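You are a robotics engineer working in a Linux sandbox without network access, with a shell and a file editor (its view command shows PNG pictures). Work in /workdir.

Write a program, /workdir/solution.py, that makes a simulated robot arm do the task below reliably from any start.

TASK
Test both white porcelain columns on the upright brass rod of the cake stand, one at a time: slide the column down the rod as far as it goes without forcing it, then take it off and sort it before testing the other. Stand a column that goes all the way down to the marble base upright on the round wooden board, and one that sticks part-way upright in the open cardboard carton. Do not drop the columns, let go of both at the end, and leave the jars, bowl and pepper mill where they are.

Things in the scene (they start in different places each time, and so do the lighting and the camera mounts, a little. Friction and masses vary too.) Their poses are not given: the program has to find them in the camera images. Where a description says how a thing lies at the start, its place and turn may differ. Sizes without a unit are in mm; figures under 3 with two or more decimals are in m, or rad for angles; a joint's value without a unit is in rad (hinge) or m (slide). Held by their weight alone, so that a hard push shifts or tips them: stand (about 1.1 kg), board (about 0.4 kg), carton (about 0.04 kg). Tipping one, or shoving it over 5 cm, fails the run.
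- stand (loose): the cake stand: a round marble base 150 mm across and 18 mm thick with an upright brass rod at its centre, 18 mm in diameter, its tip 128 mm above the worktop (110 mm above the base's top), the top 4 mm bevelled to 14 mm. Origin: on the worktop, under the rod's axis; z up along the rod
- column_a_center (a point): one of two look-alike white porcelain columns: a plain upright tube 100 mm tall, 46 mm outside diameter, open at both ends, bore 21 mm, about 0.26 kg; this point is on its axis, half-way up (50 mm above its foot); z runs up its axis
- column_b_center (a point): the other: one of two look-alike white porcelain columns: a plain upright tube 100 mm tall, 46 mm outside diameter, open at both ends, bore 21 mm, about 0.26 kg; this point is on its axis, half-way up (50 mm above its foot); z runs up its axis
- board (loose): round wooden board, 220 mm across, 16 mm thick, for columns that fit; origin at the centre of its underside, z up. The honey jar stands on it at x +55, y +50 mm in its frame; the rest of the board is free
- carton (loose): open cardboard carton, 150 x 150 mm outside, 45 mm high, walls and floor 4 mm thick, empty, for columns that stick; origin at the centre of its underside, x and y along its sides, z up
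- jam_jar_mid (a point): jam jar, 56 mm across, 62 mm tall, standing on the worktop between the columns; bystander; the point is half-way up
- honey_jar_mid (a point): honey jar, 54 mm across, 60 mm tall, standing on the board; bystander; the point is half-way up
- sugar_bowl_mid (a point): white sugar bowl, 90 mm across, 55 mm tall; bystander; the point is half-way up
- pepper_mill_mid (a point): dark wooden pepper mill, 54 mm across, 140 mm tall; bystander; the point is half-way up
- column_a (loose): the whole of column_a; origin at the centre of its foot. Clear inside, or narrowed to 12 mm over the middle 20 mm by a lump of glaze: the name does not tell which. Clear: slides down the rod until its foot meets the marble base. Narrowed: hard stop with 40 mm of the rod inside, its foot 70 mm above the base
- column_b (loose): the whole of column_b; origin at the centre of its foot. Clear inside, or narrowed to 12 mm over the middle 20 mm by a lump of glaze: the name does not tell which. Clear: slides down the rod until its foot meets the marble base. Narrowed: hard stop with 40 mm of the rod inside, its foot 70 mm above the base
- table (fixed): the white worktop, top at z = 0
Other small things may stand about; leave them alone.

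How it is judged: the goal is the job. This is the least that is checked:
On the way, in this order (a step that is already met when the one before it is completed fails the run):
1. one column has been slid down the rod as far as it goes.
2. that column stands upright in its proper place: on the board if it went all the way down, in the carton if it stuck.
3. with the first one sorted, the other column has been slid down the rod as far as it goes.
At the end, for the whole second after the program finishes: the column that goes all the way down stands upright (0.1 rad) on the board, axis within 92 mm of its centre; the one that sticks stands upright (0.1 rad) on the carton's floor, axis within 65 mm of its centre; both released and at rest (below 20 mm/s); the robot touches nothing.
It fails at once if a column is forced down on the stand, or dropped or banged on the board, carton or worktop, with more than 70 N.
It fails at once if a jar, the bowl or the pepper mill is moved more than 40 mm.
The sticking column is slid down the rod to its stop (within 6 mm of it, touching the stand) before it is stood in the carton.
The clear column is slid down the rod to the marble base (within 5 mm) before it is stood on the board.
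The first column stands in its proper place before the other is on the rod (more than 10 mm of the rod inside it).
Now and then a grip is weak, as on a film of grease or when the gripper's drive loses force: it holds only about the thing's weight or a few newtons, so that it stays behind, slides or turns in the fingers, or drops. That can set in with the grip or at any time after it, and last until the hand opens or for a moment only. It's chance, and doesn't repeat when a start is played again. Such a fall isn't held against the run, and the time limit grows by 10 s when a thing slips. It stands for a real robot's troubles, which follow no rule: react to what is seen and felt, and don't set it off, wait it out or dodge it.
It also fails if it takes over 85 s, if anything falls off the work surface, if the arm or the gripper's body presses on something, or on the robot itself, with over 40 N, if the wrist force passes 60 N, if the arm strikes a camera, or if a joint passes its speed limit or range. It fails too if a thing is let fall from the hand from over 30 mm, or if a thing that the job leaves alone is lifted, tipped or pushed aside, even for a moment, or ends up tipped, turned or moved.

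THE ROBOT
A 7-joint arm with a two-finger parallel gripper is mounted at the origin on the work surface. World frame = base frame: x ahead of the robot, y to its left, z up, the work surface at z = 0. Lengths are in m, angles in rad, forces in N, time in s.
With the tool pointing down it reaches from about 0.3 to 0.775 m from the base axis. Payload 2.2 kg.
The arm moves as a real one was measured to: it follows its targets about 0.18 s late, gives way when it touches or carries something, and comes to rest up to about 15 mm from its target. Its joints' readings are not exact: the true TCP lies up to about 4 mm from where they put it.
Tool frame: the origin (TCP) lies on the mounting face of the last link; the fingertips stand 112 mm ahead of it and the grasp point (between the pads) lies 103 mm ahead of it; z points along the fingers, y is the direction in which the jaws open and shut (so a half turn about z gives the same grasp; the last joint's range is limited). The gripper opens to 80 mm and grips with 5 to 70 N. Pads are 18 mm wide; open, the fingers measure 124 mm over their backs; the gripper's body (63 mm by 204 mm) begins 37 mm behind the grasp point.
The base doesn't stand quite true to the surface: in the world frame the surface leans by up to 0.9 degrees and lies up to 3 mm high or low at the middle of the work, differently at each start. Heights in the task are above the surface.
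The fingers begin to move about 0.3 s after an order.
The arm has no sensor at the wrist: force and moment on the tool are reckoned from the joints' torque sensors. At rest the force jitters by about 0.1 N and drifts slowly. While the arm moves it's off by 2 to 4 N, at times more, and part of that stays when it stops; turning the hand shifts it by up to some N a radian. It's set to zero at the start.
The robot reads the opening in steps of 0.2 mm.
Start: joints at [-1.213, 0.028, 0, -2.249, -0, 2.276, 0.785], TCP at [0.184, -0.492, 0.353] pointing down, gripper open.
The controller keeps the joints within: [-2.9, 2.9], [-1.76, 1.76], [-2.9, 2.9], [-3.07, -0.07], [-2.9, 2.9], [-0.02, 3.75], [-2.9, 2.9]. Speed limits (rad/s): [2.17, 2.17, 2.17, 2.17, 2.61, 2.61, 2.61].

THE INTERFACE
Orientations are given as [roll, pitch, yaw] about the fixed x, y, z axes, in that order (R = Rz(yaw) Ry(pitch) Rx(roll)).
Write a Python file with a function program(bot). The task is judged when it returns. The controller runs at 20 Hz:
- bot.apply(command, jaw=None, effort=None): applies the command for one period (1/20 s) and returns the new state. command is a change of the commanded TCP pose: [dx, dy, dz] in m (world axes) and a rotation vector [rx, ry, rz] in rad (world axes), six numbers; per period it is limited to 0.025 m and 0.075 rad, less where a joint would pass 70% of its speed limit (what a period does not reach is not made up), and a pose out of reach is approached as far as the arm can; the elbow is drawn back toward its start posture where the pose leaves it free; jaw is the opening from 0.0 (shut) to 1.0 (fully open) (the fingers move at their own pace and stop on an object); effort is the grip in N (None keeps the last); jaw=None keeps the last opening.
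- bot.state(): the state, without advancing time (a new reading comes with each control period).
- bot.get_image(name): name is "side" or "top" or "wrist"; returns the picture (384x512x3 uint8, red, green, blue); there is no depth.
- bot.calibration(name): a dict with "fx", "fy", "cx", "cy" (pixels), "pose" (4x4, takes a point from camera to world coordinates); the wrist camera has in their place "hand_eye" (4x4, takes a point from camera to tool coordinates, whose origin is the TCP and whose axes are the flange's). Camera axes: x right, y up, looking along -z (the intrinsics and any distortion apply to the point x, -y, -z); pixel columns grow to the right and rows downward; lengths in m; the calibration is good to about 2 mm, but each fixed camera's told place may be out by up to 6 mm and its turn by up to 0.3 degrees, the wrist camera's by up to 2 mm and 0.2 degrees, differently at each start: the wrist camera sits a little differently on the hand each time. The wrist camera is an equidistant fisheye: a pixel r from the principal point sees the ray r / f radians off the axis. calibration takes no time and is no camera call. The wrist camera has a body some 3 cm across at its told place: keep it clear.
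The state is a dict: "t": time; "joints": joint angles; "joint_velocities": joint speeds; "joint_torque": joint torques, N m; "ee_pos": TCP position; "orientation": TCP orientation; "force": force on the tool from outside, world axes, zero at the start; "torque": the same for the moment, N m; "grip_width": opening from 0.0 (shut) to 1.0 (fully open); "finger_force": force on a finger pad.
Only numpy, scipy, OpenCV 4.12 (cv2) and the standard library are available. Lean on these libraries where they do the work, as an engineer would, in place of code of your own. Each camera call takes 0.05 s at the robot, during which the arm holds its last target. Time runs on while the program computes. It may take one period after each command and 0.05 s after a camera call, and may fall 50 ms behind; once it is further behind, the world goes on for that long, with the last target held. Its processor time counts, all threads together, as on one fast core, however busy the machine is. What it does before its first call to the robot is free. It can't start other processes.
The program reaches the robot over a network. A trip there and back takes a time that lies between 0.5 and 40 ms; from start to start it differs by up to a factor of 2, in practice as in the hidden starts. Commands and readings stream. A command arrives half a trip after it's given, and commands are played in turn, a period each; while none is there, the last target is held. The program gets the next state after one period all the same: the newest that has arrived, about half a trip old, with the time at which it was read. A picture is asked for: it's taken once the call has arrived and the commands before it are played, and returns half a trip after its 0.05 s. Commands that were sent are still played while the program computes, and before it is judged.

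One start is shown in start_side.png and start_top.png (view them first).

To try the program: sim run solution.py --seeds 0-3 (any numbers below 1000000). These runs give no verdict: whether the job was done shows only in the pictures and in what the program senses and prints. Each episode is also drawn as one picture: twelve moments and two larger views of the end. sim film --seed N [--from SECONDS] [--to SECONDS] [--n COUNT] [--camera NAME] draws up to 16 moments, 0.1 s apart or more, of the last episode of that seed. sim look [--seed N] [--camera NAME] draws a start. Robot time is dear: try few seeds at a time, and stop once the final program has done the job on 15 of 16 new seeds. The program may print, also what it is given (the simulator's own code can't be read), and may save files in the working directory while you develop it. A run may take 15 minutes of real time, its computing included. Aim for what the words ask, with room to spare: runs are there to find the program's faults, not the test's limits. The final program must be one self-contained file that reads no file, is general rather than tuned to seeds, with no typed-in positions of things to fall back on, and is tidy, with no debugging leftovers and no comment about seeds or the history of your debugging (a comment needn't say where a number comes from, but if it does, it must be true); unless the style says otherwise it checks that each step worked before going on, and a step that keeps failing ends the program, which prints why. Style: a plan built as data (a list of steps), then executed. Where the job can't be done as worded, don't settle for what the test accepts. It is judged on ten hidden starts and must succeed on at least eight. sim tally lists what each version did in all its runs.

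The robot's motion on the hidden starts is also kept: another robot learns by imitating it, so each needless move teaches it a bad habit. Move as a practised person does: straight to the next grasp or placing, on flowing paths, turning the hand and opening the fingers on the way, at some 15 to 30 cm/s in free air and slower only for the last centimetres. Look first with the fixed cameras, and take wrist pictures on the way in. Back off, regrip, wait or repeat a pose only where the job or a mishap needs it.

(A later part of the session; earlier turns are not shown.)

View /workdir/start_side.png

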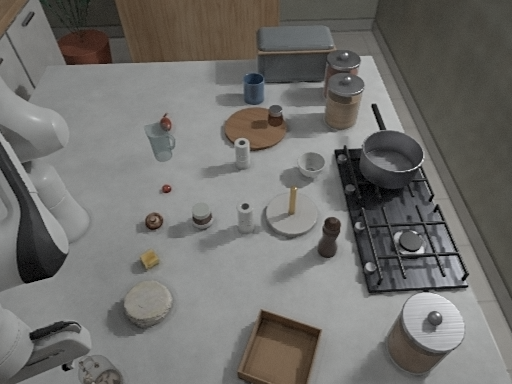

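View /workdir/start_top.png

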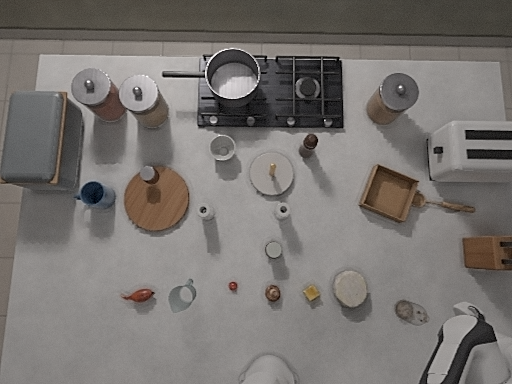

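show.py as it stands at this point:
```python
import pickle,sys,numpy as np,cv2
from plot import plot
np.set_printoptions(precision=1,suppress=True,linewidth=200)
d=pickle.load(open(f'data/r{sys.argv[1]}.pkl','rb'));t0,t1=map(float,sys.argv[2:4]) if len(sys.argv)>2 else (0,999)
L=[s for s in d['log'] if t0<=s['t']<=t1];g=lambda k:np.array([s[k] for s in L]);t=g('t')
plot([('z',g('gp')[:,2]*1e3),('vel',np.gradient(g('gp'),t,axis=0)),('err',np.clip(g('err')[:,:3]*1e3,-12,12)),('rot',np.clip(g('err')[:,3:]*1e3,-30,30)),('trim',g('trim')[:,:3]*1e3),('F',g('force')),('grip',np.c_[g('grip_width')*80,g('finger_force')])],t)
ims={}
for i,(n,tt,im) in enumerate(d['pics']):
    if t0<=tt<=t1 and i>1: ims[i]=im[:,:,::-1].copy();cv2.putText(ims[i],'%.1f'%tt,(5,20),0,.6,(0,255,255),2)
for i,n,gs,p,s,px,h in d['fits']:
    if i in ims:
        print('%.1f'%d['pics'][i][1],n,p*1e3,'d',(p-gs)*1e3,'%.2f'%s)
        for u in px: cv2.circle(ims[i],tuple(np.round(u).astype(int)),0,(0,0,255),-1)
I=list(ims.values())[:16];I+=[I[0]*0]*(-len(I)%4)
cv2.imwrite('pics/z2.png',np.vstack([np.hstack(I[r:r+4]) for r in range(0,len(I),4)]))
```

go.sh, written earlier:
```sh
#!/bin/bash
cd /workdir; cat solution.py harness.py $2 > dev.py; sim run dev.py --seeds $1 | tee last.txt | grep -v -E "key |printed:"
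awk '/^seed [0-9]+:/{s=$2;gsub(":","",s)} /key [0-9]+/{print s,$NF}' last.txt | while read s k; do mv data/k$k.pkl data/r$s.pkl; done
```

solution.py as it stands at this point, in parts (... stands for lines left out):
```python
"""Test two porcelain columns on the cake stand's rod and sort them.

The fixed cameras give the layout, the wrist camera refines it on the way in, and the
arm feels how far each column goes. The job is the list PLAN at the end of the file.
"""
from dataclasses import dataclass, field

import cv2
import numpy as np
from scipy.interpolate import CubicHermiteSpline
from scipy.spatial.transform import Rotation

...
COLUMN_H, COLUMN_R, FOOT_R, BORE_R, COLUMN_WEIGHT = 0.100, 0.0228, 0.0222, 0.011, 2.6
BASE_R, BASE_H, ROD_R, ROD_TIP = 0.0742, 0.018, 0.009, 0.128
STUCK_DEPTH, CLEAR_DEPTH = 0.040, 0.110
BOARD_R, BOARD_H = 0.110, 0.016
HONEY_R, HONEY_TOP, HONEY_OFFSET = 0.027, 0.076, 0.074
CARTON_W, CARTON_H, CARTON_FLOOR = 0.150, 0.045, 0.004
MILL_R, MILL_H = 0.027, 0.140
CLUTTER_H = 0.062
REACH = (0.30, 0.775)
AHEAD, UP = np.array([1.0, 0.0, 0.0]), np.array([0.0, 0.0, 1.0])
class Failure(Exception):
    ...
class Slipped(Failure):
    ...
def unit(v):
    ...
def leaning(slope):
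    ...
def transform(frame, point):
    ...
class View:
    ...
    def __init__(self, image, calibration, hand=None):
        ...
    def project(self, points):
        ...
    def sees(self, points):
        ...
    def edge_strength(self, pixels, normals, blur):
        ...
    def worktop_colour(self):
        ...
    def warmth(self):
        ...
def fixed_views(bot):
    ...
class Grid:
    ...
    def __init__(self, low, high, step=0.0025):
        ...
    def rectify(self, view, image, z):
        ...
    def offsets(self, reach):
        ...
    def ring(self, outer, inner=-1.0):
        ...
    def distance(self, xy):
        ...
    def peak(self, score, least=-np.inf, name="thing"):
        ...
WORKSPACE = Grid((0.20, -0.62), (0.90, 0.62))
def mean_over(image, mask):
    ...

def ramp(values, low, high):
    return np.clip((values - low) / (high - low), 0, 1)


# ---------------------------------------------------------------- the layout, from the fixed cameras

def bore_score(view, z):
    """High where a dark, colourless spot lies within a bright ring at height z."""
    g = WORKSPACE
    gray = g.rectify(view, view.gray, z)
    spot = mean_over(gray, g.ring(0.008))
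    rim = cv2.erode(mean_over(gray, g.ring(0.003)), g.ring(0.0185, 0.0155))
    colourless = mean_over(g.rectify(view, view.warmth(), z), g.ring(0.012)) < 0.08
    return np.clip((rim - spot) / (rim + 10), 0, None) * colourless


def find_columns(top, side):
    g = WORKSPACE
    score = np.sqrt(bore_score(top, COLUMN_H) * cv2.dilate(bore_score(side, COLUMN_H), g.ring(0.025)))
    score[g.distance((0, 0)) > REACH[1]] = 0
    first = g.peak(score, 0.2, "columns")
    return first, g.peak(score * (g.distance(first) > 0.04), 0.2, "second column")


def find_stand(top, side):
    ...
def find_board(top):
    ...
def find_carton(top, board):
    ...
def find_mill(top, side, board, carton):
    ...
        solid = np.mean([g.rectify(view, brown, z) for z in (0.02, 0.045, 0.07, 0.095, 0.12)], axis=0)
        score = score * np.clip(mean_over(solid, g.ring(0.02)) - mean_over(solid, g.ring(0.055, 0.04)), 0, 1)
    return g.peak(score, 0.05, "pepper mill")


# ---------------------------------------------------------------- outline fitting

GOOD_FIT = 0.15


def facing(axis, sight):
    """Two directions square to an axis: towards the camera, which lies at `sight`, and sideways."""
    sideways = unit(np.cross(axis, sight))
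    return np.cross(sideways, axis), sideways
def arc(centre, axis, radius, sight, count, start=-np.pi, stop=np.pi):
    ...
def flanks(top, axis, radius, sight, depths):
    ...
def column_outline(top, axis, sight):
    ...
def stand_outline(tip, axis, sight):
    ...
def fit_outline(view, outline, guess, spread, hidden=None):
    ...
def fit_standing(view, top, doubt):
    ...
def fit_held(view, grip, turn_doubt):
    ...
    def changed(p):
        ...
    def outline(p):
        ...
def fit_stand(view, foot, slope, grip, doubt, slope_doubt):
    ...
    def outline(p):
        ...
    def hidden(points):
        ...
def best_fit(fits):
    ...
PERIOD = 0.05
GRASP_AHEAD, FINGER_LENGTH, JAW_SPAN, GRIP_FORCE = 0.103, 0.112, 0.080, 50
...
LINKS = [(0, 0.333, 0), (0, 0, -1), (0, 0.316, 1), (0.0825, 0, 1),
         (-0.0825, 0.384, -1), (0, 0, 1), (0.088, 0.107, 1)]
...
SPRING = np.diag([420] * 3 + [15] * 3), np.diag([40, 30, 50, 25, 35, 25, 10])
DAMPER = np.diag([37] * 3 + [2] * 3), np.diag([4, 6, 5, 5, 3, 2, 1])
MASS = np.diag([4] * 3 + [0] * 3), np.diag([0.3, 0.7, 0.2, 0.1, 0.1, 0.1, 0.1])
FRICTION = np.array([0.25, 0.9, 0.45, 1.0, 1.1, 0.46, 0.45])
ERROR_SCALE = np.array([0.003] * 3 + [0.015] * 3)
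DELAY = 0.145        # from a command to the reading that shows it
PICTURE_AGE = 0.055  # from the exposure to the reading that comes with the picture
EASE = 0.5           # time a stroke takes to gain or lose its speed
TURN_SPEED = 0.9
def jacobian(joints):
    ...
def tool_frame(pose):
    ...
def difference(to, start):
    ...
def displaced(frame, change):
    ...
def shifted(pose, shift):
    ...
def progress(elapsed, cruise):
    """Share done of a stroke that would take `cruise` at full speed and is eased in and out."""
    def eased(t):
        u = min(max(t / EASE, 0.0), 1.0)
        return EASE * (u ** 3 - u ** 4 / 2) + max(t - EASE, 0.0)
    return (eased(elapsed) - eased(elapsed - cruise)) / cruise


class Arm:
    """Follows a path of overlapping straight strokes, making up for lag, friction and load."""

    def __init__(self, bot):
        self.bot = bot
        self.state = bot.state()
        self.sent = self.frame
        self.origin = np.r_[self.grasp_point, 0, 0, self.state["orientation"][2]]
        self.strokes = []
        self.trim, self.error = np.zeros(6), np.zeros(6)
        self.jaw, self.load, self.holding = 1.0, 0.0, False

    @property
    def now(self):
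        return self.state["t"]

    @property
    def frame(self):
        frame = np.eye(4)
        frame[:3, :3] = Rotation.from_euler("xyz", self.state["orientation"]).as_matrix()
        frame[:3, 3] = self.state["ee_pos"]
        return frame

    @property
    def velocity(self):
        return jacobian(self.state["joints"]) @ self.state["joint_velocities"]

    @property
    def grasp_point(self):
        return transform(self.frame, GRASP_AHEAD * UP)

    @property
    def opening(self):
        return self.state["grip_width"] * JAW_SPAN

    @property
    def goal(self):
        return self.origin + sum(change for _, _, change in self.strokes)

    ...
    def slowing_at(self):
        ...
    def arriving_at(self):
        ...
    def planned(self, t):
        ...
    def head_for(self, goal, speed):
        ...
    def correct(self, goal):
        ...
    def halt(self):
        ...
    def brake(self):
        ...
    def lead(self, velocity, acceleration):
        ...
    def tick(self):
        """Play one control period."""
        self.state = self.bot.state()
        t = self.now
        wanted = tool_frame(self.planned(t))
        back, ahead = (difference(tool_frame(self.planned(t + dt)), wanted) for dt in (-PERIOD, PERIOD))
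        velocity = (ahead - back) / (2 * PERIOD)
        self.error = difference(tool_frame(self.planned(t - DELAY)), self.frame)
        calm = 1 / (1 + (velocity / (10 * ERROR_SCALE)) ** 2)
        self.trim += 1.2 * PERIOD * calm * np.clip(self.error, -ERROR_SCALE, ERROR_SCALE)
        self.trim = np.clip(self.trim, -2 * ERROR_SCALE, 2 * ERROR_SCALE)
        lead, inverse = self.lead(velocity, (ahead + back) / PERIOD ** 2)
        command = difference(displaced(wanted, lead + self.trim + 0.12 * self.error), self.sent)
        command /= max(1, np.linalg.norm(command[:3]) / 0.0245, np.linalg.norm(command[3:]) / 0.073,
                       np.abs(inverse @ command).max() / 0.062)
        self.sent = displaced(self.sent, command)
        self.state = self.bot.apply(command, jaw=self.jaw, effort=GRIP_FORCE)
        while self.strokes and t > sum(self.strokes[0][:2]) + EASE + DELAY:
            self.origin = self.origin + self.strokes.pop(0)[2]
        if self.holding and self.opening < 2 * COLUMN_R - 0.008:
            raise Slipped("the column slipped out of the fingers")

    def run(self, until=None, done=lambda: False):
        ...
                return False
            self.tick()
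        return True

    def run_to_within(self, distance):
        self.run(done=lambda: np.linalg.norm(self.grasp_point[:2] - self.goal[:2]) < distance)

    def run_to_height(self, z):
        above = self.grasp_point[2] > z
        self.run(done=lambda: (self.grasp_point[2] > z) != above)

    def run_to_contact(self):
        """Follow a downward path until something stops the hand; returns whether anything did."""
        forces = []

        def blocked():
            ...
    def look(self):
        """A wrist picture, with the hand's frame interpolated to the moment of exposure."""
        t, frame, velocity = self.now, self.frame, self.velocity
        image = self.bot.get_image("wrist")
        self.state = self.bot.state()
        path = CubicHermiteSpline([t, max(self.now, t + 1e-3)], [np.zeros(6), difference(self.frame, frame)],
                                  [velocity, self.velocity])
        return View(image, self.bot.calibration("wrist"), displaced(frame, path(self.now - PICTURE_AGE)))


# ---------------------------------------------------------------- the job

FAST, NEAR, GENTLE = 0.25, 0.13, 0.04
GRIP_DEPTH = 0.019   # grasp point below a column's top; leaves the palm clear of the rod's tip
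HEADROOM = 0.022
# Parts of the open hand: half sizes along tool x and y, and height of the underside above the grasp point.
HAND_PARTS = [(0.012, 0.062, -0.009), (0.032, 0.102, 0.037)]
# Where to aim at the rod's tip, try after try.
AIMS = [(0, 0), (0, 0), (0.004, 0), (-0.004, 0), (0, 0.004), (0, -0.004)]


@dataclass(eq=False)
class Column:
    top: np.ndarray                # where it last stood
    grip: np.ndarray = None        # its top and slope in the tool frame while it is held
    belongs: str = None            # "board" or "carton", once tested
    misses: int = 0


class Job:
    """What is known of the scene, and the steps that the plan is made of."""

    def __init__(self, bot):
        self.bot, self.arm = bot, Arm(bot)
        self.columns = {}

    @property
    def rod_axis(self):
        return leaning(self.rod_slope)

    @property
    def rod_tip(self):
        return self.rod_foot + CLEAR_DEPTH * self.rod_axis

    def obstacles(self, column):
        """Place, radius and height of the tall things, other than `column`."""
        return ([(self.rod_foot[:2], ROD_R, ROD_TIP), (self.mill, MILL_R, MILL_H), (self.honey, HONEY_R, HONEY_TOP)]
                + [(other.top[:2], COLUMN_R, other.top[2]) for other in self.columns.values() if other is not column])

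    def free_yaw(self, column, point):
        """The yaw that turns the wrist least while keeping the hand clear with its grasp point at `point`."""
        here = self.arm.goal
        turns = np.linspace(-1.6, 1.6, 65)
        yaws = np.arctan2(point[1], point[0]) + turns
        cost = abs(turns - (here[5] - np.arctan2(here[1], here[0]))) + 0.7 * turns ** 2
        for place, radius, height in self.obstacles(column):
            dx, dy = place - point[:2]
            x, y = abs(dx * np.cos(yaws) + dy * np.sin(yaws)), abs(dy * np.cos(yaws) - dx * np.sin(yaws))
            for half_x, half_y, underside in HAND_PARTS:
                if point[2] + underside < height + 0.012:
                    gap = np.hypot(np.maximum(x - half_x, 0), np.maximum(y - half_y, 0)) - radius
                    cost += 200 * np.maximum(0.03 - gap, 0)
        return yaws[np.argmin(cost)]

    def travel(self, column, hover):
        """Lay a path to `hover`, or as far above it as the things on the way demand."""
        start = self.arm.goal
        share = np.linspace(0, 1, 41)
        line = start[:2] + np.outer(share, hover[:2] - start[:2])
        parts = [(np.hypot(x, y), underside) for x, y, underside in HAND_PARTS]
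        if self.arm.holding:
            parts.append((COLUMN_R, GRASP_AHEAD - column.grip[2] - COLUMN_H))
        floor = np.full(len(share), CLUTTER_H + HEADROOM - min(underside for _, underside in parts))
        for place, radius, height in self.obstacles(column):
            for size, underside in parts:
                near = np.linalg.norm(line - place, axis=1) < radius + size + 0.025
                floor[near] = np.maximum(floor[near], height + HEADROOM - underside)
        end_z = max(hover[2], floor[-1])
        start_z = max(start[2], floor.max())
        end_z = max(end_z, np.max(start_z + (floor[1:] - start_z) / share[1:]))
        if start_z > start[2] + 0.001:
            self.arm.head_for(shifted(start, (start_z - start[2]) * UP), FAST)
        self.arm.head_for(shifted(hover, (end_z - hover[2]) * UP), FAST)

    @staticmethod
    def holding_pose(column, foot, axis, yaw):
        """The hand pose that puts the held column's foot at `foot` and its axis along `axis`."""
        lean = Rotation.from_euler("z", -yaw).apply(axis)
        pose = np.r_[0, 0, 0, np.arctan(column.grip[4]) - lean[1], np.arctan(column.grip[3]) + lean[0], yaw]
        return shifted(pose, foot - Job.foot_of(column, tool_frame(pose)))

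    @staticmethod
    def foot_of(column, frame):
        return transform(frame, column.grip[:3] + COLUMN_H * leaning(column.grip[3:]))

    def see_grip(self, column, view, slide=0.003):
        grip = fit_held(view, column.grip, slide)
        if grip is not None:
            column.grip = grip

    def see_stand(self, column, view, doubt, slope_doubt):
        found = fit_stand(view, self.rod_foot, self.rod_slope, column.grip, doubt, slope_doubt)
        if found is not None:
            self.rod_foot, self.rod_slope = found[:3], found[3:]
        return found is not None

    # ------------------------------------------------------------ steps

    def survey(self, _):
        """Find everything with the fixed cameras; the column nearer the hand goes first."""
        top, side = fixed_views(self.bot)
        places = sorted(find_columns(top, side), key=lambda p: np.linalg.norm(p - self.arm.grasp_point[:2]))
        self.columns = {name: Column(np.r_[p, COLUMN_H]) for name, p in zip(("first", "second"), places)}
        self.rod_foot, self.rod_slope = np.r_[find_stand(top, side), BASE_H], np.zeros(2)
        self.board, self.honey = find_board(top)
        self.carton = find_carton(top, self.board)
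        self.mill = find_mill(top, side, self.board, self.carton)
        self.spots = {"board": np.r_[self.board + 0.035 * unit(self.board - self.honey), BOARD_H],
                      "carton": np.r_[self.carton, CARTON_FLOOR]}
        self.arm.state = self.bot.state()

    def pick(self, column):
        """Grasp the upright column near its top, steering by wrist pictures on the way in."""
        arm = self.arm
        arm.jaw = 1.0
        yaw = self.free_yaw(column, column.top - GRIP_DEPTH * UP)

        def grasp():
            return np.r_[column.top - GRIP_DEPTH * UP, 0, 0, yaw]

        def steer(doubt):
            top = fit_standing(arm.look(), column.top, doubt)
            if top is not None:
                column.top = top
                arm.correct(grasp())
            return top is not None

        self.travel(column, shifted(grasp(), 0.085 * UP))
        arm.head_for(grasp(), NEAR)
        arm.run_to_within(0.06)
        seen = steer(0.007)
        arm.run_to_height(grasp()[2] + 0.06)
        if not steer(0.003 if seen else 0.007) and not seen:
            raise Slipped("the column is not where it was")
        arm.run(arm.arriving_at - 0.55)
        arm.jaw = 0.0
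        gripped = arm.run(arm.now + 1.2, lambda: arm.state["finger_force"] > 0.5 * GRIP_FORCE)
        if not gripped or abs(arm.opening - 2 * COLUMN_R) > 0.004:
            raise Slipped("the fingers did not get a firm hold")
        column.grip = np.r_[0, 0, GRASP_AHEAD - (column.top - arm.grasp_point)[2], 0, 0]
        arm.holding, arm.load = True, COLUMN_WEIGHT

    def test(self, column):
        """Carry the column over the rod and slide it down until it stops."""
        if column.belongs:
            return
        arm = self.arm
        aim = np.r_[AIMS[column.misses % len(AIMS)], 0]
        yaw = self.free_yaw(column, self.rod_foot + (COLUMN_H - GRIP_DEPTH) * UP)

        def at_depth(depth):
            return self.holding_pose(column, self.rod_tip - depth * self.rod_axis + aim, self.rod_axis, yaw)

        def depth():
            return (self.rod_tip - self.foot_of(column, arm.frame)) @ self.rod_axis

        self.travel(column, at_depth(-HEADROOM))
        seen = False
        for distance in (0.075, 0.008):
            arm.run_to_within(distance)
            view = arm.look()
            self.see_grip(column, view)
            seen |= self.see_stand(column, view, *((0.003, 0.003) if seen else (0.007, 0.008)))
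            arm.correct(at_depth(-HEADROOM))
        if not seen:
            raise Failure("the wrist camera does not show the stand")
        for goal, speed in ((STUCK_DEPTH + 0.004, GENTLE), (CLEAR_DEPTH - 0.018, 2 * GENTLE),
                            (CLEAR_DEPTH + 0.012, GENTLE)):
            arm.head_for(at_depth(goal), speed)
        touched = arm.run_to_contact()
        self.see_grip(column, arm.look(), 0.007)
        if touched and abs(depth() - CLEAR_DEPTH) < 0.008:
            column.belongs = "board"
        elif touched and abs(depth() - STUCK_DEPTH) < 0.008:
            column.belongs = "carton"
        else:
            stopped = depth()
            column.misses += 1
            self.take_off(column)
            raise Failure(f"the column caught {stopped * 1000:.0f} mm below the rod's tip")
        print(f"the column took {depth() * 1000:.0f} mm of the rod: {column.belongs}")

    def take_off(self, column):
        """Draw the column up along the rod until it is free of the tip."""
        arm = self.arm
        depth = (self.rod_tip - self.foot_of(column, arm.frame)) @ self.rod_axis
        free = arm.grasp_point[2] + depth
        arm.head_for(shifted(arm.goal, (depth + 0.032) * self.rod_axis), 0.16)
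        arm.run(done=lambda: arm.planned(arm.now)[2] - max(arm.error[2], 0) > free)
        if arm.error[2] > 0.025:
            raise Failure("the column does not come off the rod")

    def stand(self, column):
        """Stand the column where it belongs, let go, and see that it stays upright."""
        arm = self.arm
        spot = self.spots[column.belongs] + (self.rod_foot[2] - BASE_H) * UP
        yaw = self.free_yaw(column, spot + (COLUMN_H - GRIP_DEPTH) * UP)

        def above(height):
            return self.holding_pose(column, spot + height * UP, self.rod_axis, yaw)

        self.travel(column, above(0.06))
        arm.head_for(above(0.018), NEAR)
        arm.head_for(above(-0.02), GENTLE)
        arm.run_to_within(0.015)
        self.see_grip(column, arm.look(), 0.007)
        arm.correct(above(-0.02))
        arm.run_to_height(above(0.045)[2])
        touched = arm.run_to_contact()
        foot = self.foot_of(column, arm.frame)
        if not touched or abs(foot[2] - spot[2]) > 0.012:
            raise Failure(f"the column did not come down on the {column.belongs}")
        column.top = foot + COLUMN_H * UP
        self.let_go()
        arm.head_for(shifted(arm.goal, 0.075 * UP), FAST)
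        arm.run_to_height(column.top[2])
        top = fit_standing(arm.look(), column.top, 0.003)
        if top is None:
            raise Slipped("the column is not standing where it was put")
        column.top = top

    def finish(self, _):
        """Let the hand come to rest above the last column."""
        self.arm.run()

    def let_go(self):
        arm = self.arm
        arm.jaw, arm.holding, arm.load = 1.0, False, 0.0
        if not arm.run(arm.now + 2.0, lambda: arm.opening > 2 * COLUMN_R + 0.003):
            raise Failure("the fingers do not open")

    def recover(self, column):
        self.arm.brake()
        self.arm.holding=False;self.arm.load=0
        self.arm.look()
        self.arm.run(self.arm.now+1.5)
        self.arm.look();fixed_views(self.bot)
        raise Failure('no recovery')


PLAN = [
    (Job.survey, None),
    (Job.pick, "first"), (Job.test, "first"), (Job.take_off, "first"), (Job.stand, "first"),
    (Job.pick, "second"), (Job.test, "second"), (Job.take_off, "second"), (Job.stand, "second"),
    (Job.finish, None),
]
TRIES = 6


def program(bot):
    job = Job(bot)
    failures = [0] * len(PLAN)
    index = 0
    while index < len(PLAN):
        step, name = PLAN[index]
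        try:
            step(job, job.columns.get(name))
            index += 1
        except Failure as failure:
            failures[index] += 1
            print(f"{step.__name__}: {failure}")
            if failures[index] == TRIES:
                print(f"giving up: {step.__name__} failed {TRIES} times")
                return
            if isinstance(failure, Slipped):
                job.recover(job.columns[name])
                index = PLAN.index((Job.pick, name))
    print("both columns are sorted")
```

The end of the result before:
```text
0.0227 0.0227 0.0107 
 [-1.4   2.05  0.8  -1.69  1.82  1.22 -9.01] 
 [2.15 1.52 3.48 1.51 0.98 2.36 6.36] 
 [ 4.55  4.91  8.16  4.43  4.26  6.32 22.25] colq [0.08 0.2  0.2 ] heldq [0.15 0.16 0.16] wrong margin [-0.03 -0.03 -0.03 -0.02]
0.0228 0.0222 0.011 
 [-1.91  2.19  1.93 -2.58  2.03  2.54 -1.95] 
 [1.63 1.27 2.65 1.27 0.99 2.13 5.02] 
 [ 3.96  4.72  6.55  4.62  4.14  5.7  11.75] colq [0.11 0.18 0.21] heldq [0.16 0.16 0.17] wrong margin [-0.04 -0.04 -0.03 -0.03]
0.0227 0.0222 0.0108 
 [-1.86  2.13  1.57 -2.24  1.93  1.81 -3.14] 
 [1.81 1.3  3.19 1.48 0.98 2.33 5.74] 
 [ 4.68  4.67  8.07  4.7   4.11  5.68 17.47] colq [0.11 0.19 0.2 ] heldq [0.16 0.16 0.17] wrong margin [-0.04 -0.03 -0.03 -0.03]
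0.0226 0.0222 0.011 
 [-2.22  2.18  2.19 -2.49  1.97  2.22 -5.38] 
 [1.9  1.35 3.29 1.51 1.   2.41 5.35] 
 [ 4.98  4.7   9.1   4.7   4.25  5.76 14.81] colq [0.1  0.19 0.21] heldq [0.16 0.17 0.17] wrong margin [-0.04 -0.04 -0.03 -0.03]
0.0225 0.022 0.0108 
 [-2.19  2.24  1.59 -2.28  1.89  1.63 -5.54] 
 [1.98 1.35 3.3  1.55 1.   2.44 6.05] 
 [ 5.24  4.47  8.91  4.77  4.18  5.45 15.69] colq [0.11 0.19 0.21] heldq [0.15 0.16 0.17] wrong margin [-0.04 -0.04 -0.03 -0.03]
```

```bash
cd /workdir; python3 - <<'E'
s=open('solution.py').read()
def rep(a,b):
    global s
    assert s.count(a)==1,(a,s.count(a)); s=s.replace(a,b)
rep("GOOD_FIT = 0.15","GOOD_FIT = 0.12")
rep('''def bore_score(view, z):
    """High where a dark, colourless spot lies within a bright ring at height z."""
    g = WORKSPACE
''','''def bore_score(g, view, z):
    """High where a dark, colourless spot lies within a bright ring at height z."""
''')
rep("bore_score(top, COLUMN_H) * cv2.dilate(bore_score(side,","bore_score(g, top, COLUMN_H) * cv2.dilate(bore_score(g, side,")
s=s[:s.index('# ---------------------------------------------------------------- the job')]+'''# ---------------------------------------------------------------- the job

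FAST, NEAR, GENTLE = 0.25, 0.14, 0.042
GRIP_DEPTH = 0.018   # grasp point below a column's top; leaves the palm clear of the rod's tip
HEADROOM = 0.025
# Parts of the open hand: half sizes along tool x and y, and height of the underside above the grasp point.
HAND_PARTS = [(0.012, 0.062, -0.009), (0.032, 0.102, 0.037)]
# Where a column belongs, by the length of rod that it takes.
STOPS = {"board": CLEAR_DEPTH, "carton": STUCK_DEPTH}
# Where to aim, relative to the rod's tip, try after try.
AIMS = [(0, 0), (0, 0), (0.004, 0), (-0.004, 0), (0, 0.004), (0, -0.004)]


@dataclass(eq=False)
class Column:
    top: np.ndarray          # where it last stood
    grip: np.ndarray = None  # its top and slope in the tool frame while it is held
    slid: bool = False       # whether it has moved in the present grip
    misses: int = 0          # how often it has caught on the rod
    belongs: str = None      # a key of STOPS, once tested
    done: bool = False

    def foot(self, hand):
        """Where its foot is when it is held by a hand with this frame."""
        return transform(hand, self.grip[:3] + COLUMN_H * leaning(self.grip[3:]))

    def hand_pose(self, foot, axis, yaw):
        """The hand pose that holds it with this foot and axis."""
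        lean = Rotation.from_euler("z", -yaw).apply(axis)
        pose = np.r_[0, 0, 0, np.arctan(self.grip[4]) - lean[1], np.arctan(self.grip[3]) + lean[0], yaw]
        return shifted(pose, foot - self.foot(tool_frame(pose)))

    def see_grip(self, view):
        """Update how it sits in the fingers; if it is not where it was, try every way it can slide and turn."""
        grip, quality = fit_held(view, self.grip, 0.012)
        if quality < CLEAR_FIT:
            others = (fit_held(view, np.r_[self.grip[:2], GRASP_AHEAD - depth, self.grip[3:]], 0.06)
                      for depth in np.arange(-0.005, 0.038, 0.006))
            grip, quality = best_fit([(grip, quality + 0.02), *others])
        if quality > GOOD_FIT:
            self.slid |= abs(grip[2] - self.grip[2]) > 0.009 or abs(grip[3]) > 0.1
            self.grip = grip


class Job:
    """What is known of the scene, and the steps that the plan is made of."""

    def __init__(self, bot):
        self.bot, self.arm = bot, Arm(bot)
        self.columns = {}
        self.rod_foot = self.rod_slope = self.board = self.honey = self.carton = self.mill = None

    @property
    def upright(self):
        """The rod's axis, which is also the worktop's normal."""
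        return leaning(self.rod_slope)

    @property
    def rod_tip(self):
        return self.rod_foot + CLEAR_DEPTH * self.upright

    def depth(self, column):
        """How far the held column's foot is below the rod's tip."""
        return (self.rod_tip - column.foot(self.arm.frame)) @ self.upright

    def in_place(self, column):
        """Whether the column stands well inside the place where it belongs."""
        centre, radius = (self.board, 0.07) if column.belongs == "board" else (self.carton, 0.043)
        return column.belongs is not None and np.linalg.norm(column.top[:2] - centre) < radius

    def obstacles(self, column):
        """Place, radius and height of the tall things, other than `column`."""
        return ([(self.rod_foot[:2], ROD_R, ROD_TIP), (self.mill, MILL_R, MILL_H), (self.honey, HONEY_R, HONEY_TOP)]
                + [(other.top[:2], COLUMN_R, other.top[2]) for other in self.columns.values() if other is not column])

    def free_yaw(self, column, point):
        """The yaw that turns the wrist least while keeping the hand clear with its grasp point at `point`."""
        here = self.arm.goal
        turns = np.linspace(-1.6, 1.6, 65)
        yaws = np.arctan2(point[1], point[0]) + turns
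        cost = abs(turns - (here[5] - np.arctan2(here[1], here[0]))) + 0.7 * turns ** 2
        for place, radius, height in self.obstacles(column):
            dx, dy = place - point[:2]
            x, y = abs(dx * np.cos(yaws) + dy * np.sin(yaws)), abs(dy * np.cos(yaws) - dx * np.sin(yaws))
            for half_x, half_y, underside in HAND_PARTS:
                if point[2] + underside < height + 0.012:
                    gap = np.hypot(np.maximum(x - half_x, 0), np.maximum(y - half_y, 0)) - radius
                    cost += 200 * np.maximum(0.03 - gap, 0)
        return yaws[np.argmin(cost)]

    def travel(self, column, hover):
        """Lay a path to `hover`, or as far above it as the things on the way demand."""
        start = self.arm.goal
        share = np.linspace(0, 1, 41)
        line = start[:2] + np.outer(share, hover[:2] - start[:2])
        parts = [(np.hypot(x, y), underside) for x, y, underside in HAND_PARTS]
        if self.arm.holding:
            parts.append((COLUMN_R, GRASP_AHEAD - column.grip[2] - COLUMN_H))
        floor = np.full(len(share), CLUTTER_H + HEADROOM - min(underside for _, underside in parts))
        for place, radius, height in self.obstacles(column if self.arm.holding else None):
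            for size, underside in parts:
                near = np.linalg.norm(line - place, axis=1) < radius + size + 0.025
                floor[near] = np.maximum(floor[near], height + HEADROOM - underside)
        start_z = max(start[2], floor.max())
        end_z = max(hover[2], np.max(start_z + (floor[1:] - start_z) / share[1:]))
        if start_z > start[2] + 0.001:
            self.arm.head_for(shifted(start, (start_z - start[2]) * UP), FAST)
        self.arm.head_for(shifted(hover, (end_z - hover[2]) * UP), FAST)

    def let_go(self):
        arm = self.arm
        arm.jaw, arm.holding, arm.load = 1.0, False, 0.0
        if not arm.run(arm.now + 2.0, lambda: arm.opening > 2 * COLUMN_R + 0.003):
            raise Failure("the fingers do not open")

    # ------------------------------------------------------------ steps

    def survey(self, _):
        """Find everything with the fixed cameras; the column nearer the hand goes first."""
        top, side = fixed_views(self.bot)
        places = sorted(find_columns(top, side), key=lambda p: np.linalg.norm(p - self.arm.grasp_point[:2]))
        self.columns = {name: Column(np.r_[p, COLUMN_H]) for name, p in zip(("first", "second"), places)}
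        self.rod_foot, self.rod_slope = np.r_[find_stand(top, side), BASE_H], np.zeros(2)
        self.board, self.honey = find_board(top)
        self.carton = find_carton(top, self.board)
        self.mill = find_mill(top, side, self.board, self.carton)

    def pick(self, column):
        """Grasp the upright column near its top, steering by wrist pictures on the way in."""
        arm = self.arm
        yaw = self.free_yaw(column, column.top - GRIP_DEPTH * UP)

        def grasp():
            return np.r_[column.top - GRIP_DEPTH * UP, 0, 0, yaw]

        def steer(doubt):
            top, quality = fit_standing(arm.look(), column.top, doubt)
            if quality > GOOD_FIT:
                column.top = top
                arm.correct(grasp())
            return quality > GOOD_FIT

        self.travel(column, shifted(grasp(), 0.085 * UP))
        arm.head_for(grasp(), NEAR)
        arm.run_to_within(0.06)
        seen = steer(0.007)
        arm.run_down_to(grasp()[2] + 0.06)
        if not steer(0.003 if seen else 0.007) and not seen:
            raise Slipped("the column is not where it was")
        arm.run(arm.arriving_at - 0.55)
        arm.jaw = 0.0
        gripped = arm.run(arm.now + 1.1, lambda: arm.squeezing)
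        if not gripped or abs(arm.opening - 2 * COLUMN_R) > 0.004:
            raise Slipped("the fingers did not get a firm hold")
        column.grip, column.slid = np.r_[0, 0, GRASP_AHEAD - (column.top - arm.grasp_point)[2], 0, 0], False
        arm.holding, arm.load = True, COLUMN_WEIGHT

    def test(self, column):
        """Carry the column over the rod and slide it down until it stops, unless its result is known."""
        if column.belongs:
            return
        arm = self.arm
        aim = np.r_[AIMS[column.misses % len(AIMS)], 0]
        yaw = self.free_yaw(column, self.rod_foot + (COLUMN_H - GRIP_DEPTH) * UP)

        def at_depth(depth):
            return column.hand_pose(self.rod_tip - depth * self.upright + aim, self.upright, yaw)

        def steer(doubt, slope_doubt):
            view = arm.look()
            column.see_grip(view)
            rod, quality = fit_stand(view, self.rod_foot, self.rod_slope, column.grip, doubt, slope_doubt)
            if quality > GOOD_FIT:
                self.rod_foot, self.rod_slope = rod[:3], rod[3:]
            arm.correct(at_depth(-HEADROOM))
            return quality > GOOD_FIT

        self.travel(column, at_depth(-HEADROOM))
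        arm.run_to_within(0.075)
        seen = steer(0.007, 0.008)
        arm.run_to_within(0.008)
        if not (steer(0.003, 0.003) if seen else steer(0.007, 0.008)) and not seen:
            raise Failure("the wrist camera does not show the stand")
        arm.head_for(at_depth(STUCK_DEPTH + 0.004), GENTLE)
        arm.head_for(at_depth(CLEAR_DEPTH - 0.018), 2 * GENTLE)
        arm.head_for(at_depth(CLEAR_DEPTH + 0.016), GENTLE)
        touched = arm.run_to_contact()
        column.see_grip(arm.look())
        depth = self.depth(column)
        place = min(STOPS, key=lambda name: abs(STOPS[name] - depth))
        if not (touched or column.slid) or abs(STOPS[place] - depth) > 0.009:
            column.misses += 1
            self.take_off(column)
            raise Failure(f"the column caught {depth * 1000:.0f} mm below the rod's tip")
        column.belongs = place
        print(f"the column took {depth * 1000:.0f} mm of the rod: it goes to the {place}")
        if column.slid or not arm.squeezing:
            raise Slipped("the grip is weak: regripping while the rod holds the column")

    def take_off(self, column):
        """Draw the column up until it is free of the rod, if it is on it."""
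        arm = self.arm
        if np.linalg.norm((column.foot(arm.frame) - self.rod_tip)[:2]) > COLUMN_R:
            return
        depth = self.depth(column)
        free = arm.grasp_point[2] + depth
        arm.head_for(shifted(arm.goal, (depth + 0.034) * self.upright), 0.16)
        if not arm.run(done=lambda: arm.planned(arm.now)[2] - max(arm.error[2], 0) > free):
            arm.halt()
            raise Failure("the column does not come off the rod")

    def stand(self, column):
        """Stand the column where it belongs, let go, and see that it stays upright."""
        arm = self.arm
        if column.belongs == "board":
            place, height = self.board + 0.035 * unit(self.board - self.honey), BOARD_H
        else:
            place, height = self.carton, CARTON_FLOOR
        spot = np.r_[place, self.rod_foot[2] - BASE_H + height]
        yaw = self.free_yaw(column, spot + (COLUMN_H - GRIP_DEPTH) * UP)

        def above(gap):
            return column.hand_pose(spot + gap * UP, self.upright, yaw)

        self.travel(column, above(0.06))
        arm.head_for(above(0.022), NEAR)
        arm.head_for(above(-0.025), GENTLE)
        arm.run_to_within(0.03)
        column.see_grip(arm.look())
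        arm.correct(above(-0.025))
        arm.run_down_to(above(0.045)[2])
        touched = arm.run_to_contact()
        if not touched or abs(column.foot(arm.frame)[2] - spot[2]) > 0.01:
            column.see_grip(arm.look())
        foot = column.foot(arm.frame)
        if not (touched or column.slid) or foot[2] - spot[2] > 0.018:
            raise Failure(f"the column did not come down on the {column.belongs}")
        self.let_go()
        arm.head_for(shifted(arm.goal, 0.075 * UP), FAST)
        arm.run(done=lambda: arm.grasp_point[2] > foot[2] + COLUMN_H)
        column.top, quality = fit_standing(arm.look(), foot + COLUMN_H * UP, 0.003)
        column.done = quality > GOOD_FIT and self.in_place(column)
        if not column.done:
            raise Slipped("the column is not standing where it was put")

    def finish(self, _):
        """Let the hand come to rest above the last column."""
        self.arm.run()

    def find_again(self, column):
        """After a slip: open the hand, look down on where it happened, and find the column standing."""
        arm = self.arm
        lost_at = arm.grasp_point
        arm.brake()
        self.let_go()
        self.travel(column, np.r_[lost_at[:2], np.clip(lost_at[2] + 0.09, 0.2, 0.27), 0, 0, arm.goal[5]])
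        arm.run()
        view = arm.look()
        g = Grid(lost_at[:2] - 0.16, lost_at[:2] + 0.16)
        score = bore_score(g, view, COLUMN_H + BOARD_H / 2)
        places = [self.rod_tip + (COLUMN_H - depth) * self.upright for depth in STOPS.values()]
        for _ in range(4):
            places.append(np.r_[g.peak(score), COLUMN_H + BOARD_H / 2])
            score[g.distance(places[-1]) < COLUMN_R] = -1
        other = next(c for c in self.columns.values() if c is not column)
        top, quality = best_fit(fit_standing(view, place, 0.004) for place in places
                                if np.linalg.norm((place - other.top)[:2]) > 0.035)
        if quality < GOOD_FIT:
            raise Failure("the column is not standing near where it slipped: it seems to have toppled")
        column.top = top
        if np.linalg.norm((top - self.rod_tip)[:2]) < COLUMN_R:
            depth = self.rod_tip[2] + COLUMN_H - top[2]
            column.belongs = column.belongs or min(STOPS, key=lambda name: abs(STOPS[name] - depth))
            print(f"the column rests on the stand with {depth * 1000:.0f} mm of the rod inside")
        column.done = self.in_place(column)


PLAN = [
    (Job.survey, None),
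    (Job.pick, "first"), (Job.test, "first"), (Job.take_off, "first"), (Job.stand, "first"),
    (Job.pick, "second"), (Job.test, "second"), (Job.take_off, "second"), (Job.stand, "second"),
    (Job.finish, None),
]
TRIES = {Job.survey: 3, Job.pick: 4, Job.test: len(AIMS), Job.take_off: 3, Job.stand: 3, Job.find_again: 2}


def program(bot):
    job = Job(bot)
    steps, failures = list(PLAN), Counter()
    while steps:
        step, name = steps[0]
        column = job.columns.get(name)
        try:
            if not (column and column.done):
                step(job, column)
            steps.pop(0)
        except Failure as failure:
            print(f"{step.__name__}: {failure}")
            failures[step, name] += 1
            if failures[step, name] >= TRIES[step]:
                print(f"giving up: {step.__name__} keeps failing")
                return
            if isinstance(failure, Slipped):
                steps = [(Job.find_again, name)] + PLAN[PLAN.index((Job.pick, name)):]
    print("both columns are tested and sorted")
'''
rep("from dataclasses import dataclass, field","from collections import Counter\nfrom dataclasses import dataclass")
rep("GOOD_FIT = 0.12","GOOD_FIT, CLEAR_FIT = 0.12, 0.17")
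rep('''    def run_to_height(self, z):
        above = self.grasp_point[2] > z
        self.run(done=lambda: (self.grasp_point[2] > z) != above)''','''    def run_down_to(self, z):
        self.run(done=lambda: self.grasp_point[2] < z)''')
rep('''    @property
    def goal(self):''','''    @property
    def squeezing(self):
        return self.state["finger_force"] > GRIP_FORCE / 2

    @property
    def goal(self):''')
rep("        self.state = bot.state()\n","")
rep('''    @property
    def now(self):''','''    @property
    def state(self):
        return self.bot.state()

    @property
    def now(self):''')
s=s.replace("        self.state = self.bot.state()\n","").replace("self.state = self.bot.apply","self.bot.apply")
open('solution.py','w').write(s)
E
cat > inj.py <<'E'
# development only: imitate a weak grip by ordering a small effort, or a lost one by parting the fingers briefly
_I=dict(on=None,k=0)
def inject(b,c,k):
    j=_S['job'];a=j.arm
    if _I['on']:
        mode,t0=_I['on']
        if mode=='weak':
            k['effort']=5
            if k['jaw']==1:_I['on']=None
        else:
            k['jaw']=0.6
            if a.now>t0+0.2:_I['on']=None
        return
    if _I['k']>=len(EV) or not a.holding: return
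    when,mode=EV[_I['k']];col=[c for c in j.columns.values() if not c.done][0]
    f=col.foot(a.frame);r=np.linalg.norm((f-j.rod_tip)[:2]);dep=j.depth(col);togo=np.linalg.norm(a.goal[:2]-a.grasp_point[:2])
    if {'lift':True,'carry':f[2]>.12 and not col.belongs,'down':r<.01 and dep>.012 and not col.belongs,'up':r<.01 and col.belongs and a.velocity[2]>.02,'out':col.belongs and r>.04 and f[2]>.13,'place':col.belongs and r>.1 and togo<.02 and a.velocity[2]<-.02 and f[2]<.08}[when]:
        _I['on']=(mode,a.now);_I['k']+=1;print('INJECT',when,mode)
E
(cat inj.py; echo "EV=[('lift','drop'),('down','drop'),('up','drop'),('place','drop'),('down','drop'),('out','drop')]") > i1.py; ./go.sh 3 i1.py
```

```text
seed 3: ran (17.02 s, 0.33 s of it while the program computed)
  peaks (forces smoothed over 0.04 s; joint_speed as a share of its limit): {'wrist_N': 14.75, 'joint_speed': 0.33}
    3.6 INJECT lift drop
    4.4 test: the column slipped out of the fingers
    11.7 INJECT down drop
    12.5 test: the column slipped out of the fingers
    14.7 find_again: the column is not standing near where it slipped: it seems to have toppled
    15.6 find_again: the column is not standing near where it slipped: it seems to have toppled
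    15.6 giving up: find_again keeps failing
seed 3 drawn, picture: /workdir/pics/film_30_3.png
1 run
```

```bash
cd /workdir; python3 show.py 3
```

View /workdir/pics/z2.png

```text
2.2 fit_standing [-2.9 -1.2 -9.6] d [-2.9 -1.2 -9.6] 0.30
2.7 fit_standing [0.3 0.9 1.9] d [0.3 0.9 1.9] 0.32
6.2 fit_standing [-6.  -0.6 -3.2] d [-6.  -0.6 -3.2] 0.06
6.2 fit_standing [ 6.9 -6.4  1.5] d [ 6.9 -6.4  1.5] 0.03
6.2 fit_standing [ -1.2  -0.5 -10.9] d [ -1.2  -0.5 -10.9] 0.30
6.2 fit_standing [-5.6 -1.6  0.1] d [-5.6 -1.6  0.1] 0.05
6.2 fit_standing [-10.2  12.4   2.3] d [-10.2  12.4   2.3] 0.04
6.2 fit_standing [-8.   4.7  2.9] d [-8.   4.7  2.9] 0.05
6.3 fit_standing [ 0.1  0.1 -3.6] d [ 0.1  0.1 -3.6] 0.33
7.4 fit_standing [ 3.6  2.6 -0.5] d [ 3.6  2.6 -0.5] 0.32
10.1 fit_held [-3.2  0.6  1.5 -1.  -3.6] d [-3.2  0.6  1.5 -1.  -3.6] 0.28
10.1 fit_stand [580.7  -6.6  12.7   0.7   0.6] d [-6.  -3.5 -5.3  0.7  0.6] 0.42
10.4 fit_held [-0.9 -0.3  0.1 -0.1 -0. ] d [-0.9 -0.3  0.1 -0.1 -0. ] 0.30
10.4 fit_stand [582.7  -4.7  12.8   0.7   0.4] d [ 2.   1.9  0.1 -0.  -0.2] 0.27
14.6 fit_standing [ 4.2 -9.1  0.2] d [ 4.2 -9.1  0.2] 0.07
14.6 fit_standing [-3.  10.1  0.5] d [-3.  10.1  0.5] 0.04
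14.6 fit_standing [ -5.9 -14.6  -1.5] d [ -5.9 -14.6  -1.5] 0.04
14.6 fit_standing [ 1.2  0.  -2.7] d [ 1.2  0.  -2.7] 0.08
14.6 fit_standing [ 8.9 12.3 -0.1] d [ 8.9 12.3 -0.1] 0.06
15.5 fit_standing [  4.4 -11.8   3. ] d [  4.4 -11.8   3. ] 0.09
15.5 fit_standing [ 5.2 12.9 -1. ] d [ 5.2 12.9 -1. ] 0.05
15.5 fit_standing [9.8 4.5 1.3] d [9.8 4.5 1.3] 0.07
15.5 fit_standing [ -1.7 -11.6  -1.1] d [ -1.7 -11.6  -1.1] 0.01
15.5 fit_standing [2.3 2.1 0.1] d [2.3 2.1 0.1] 0.06
```

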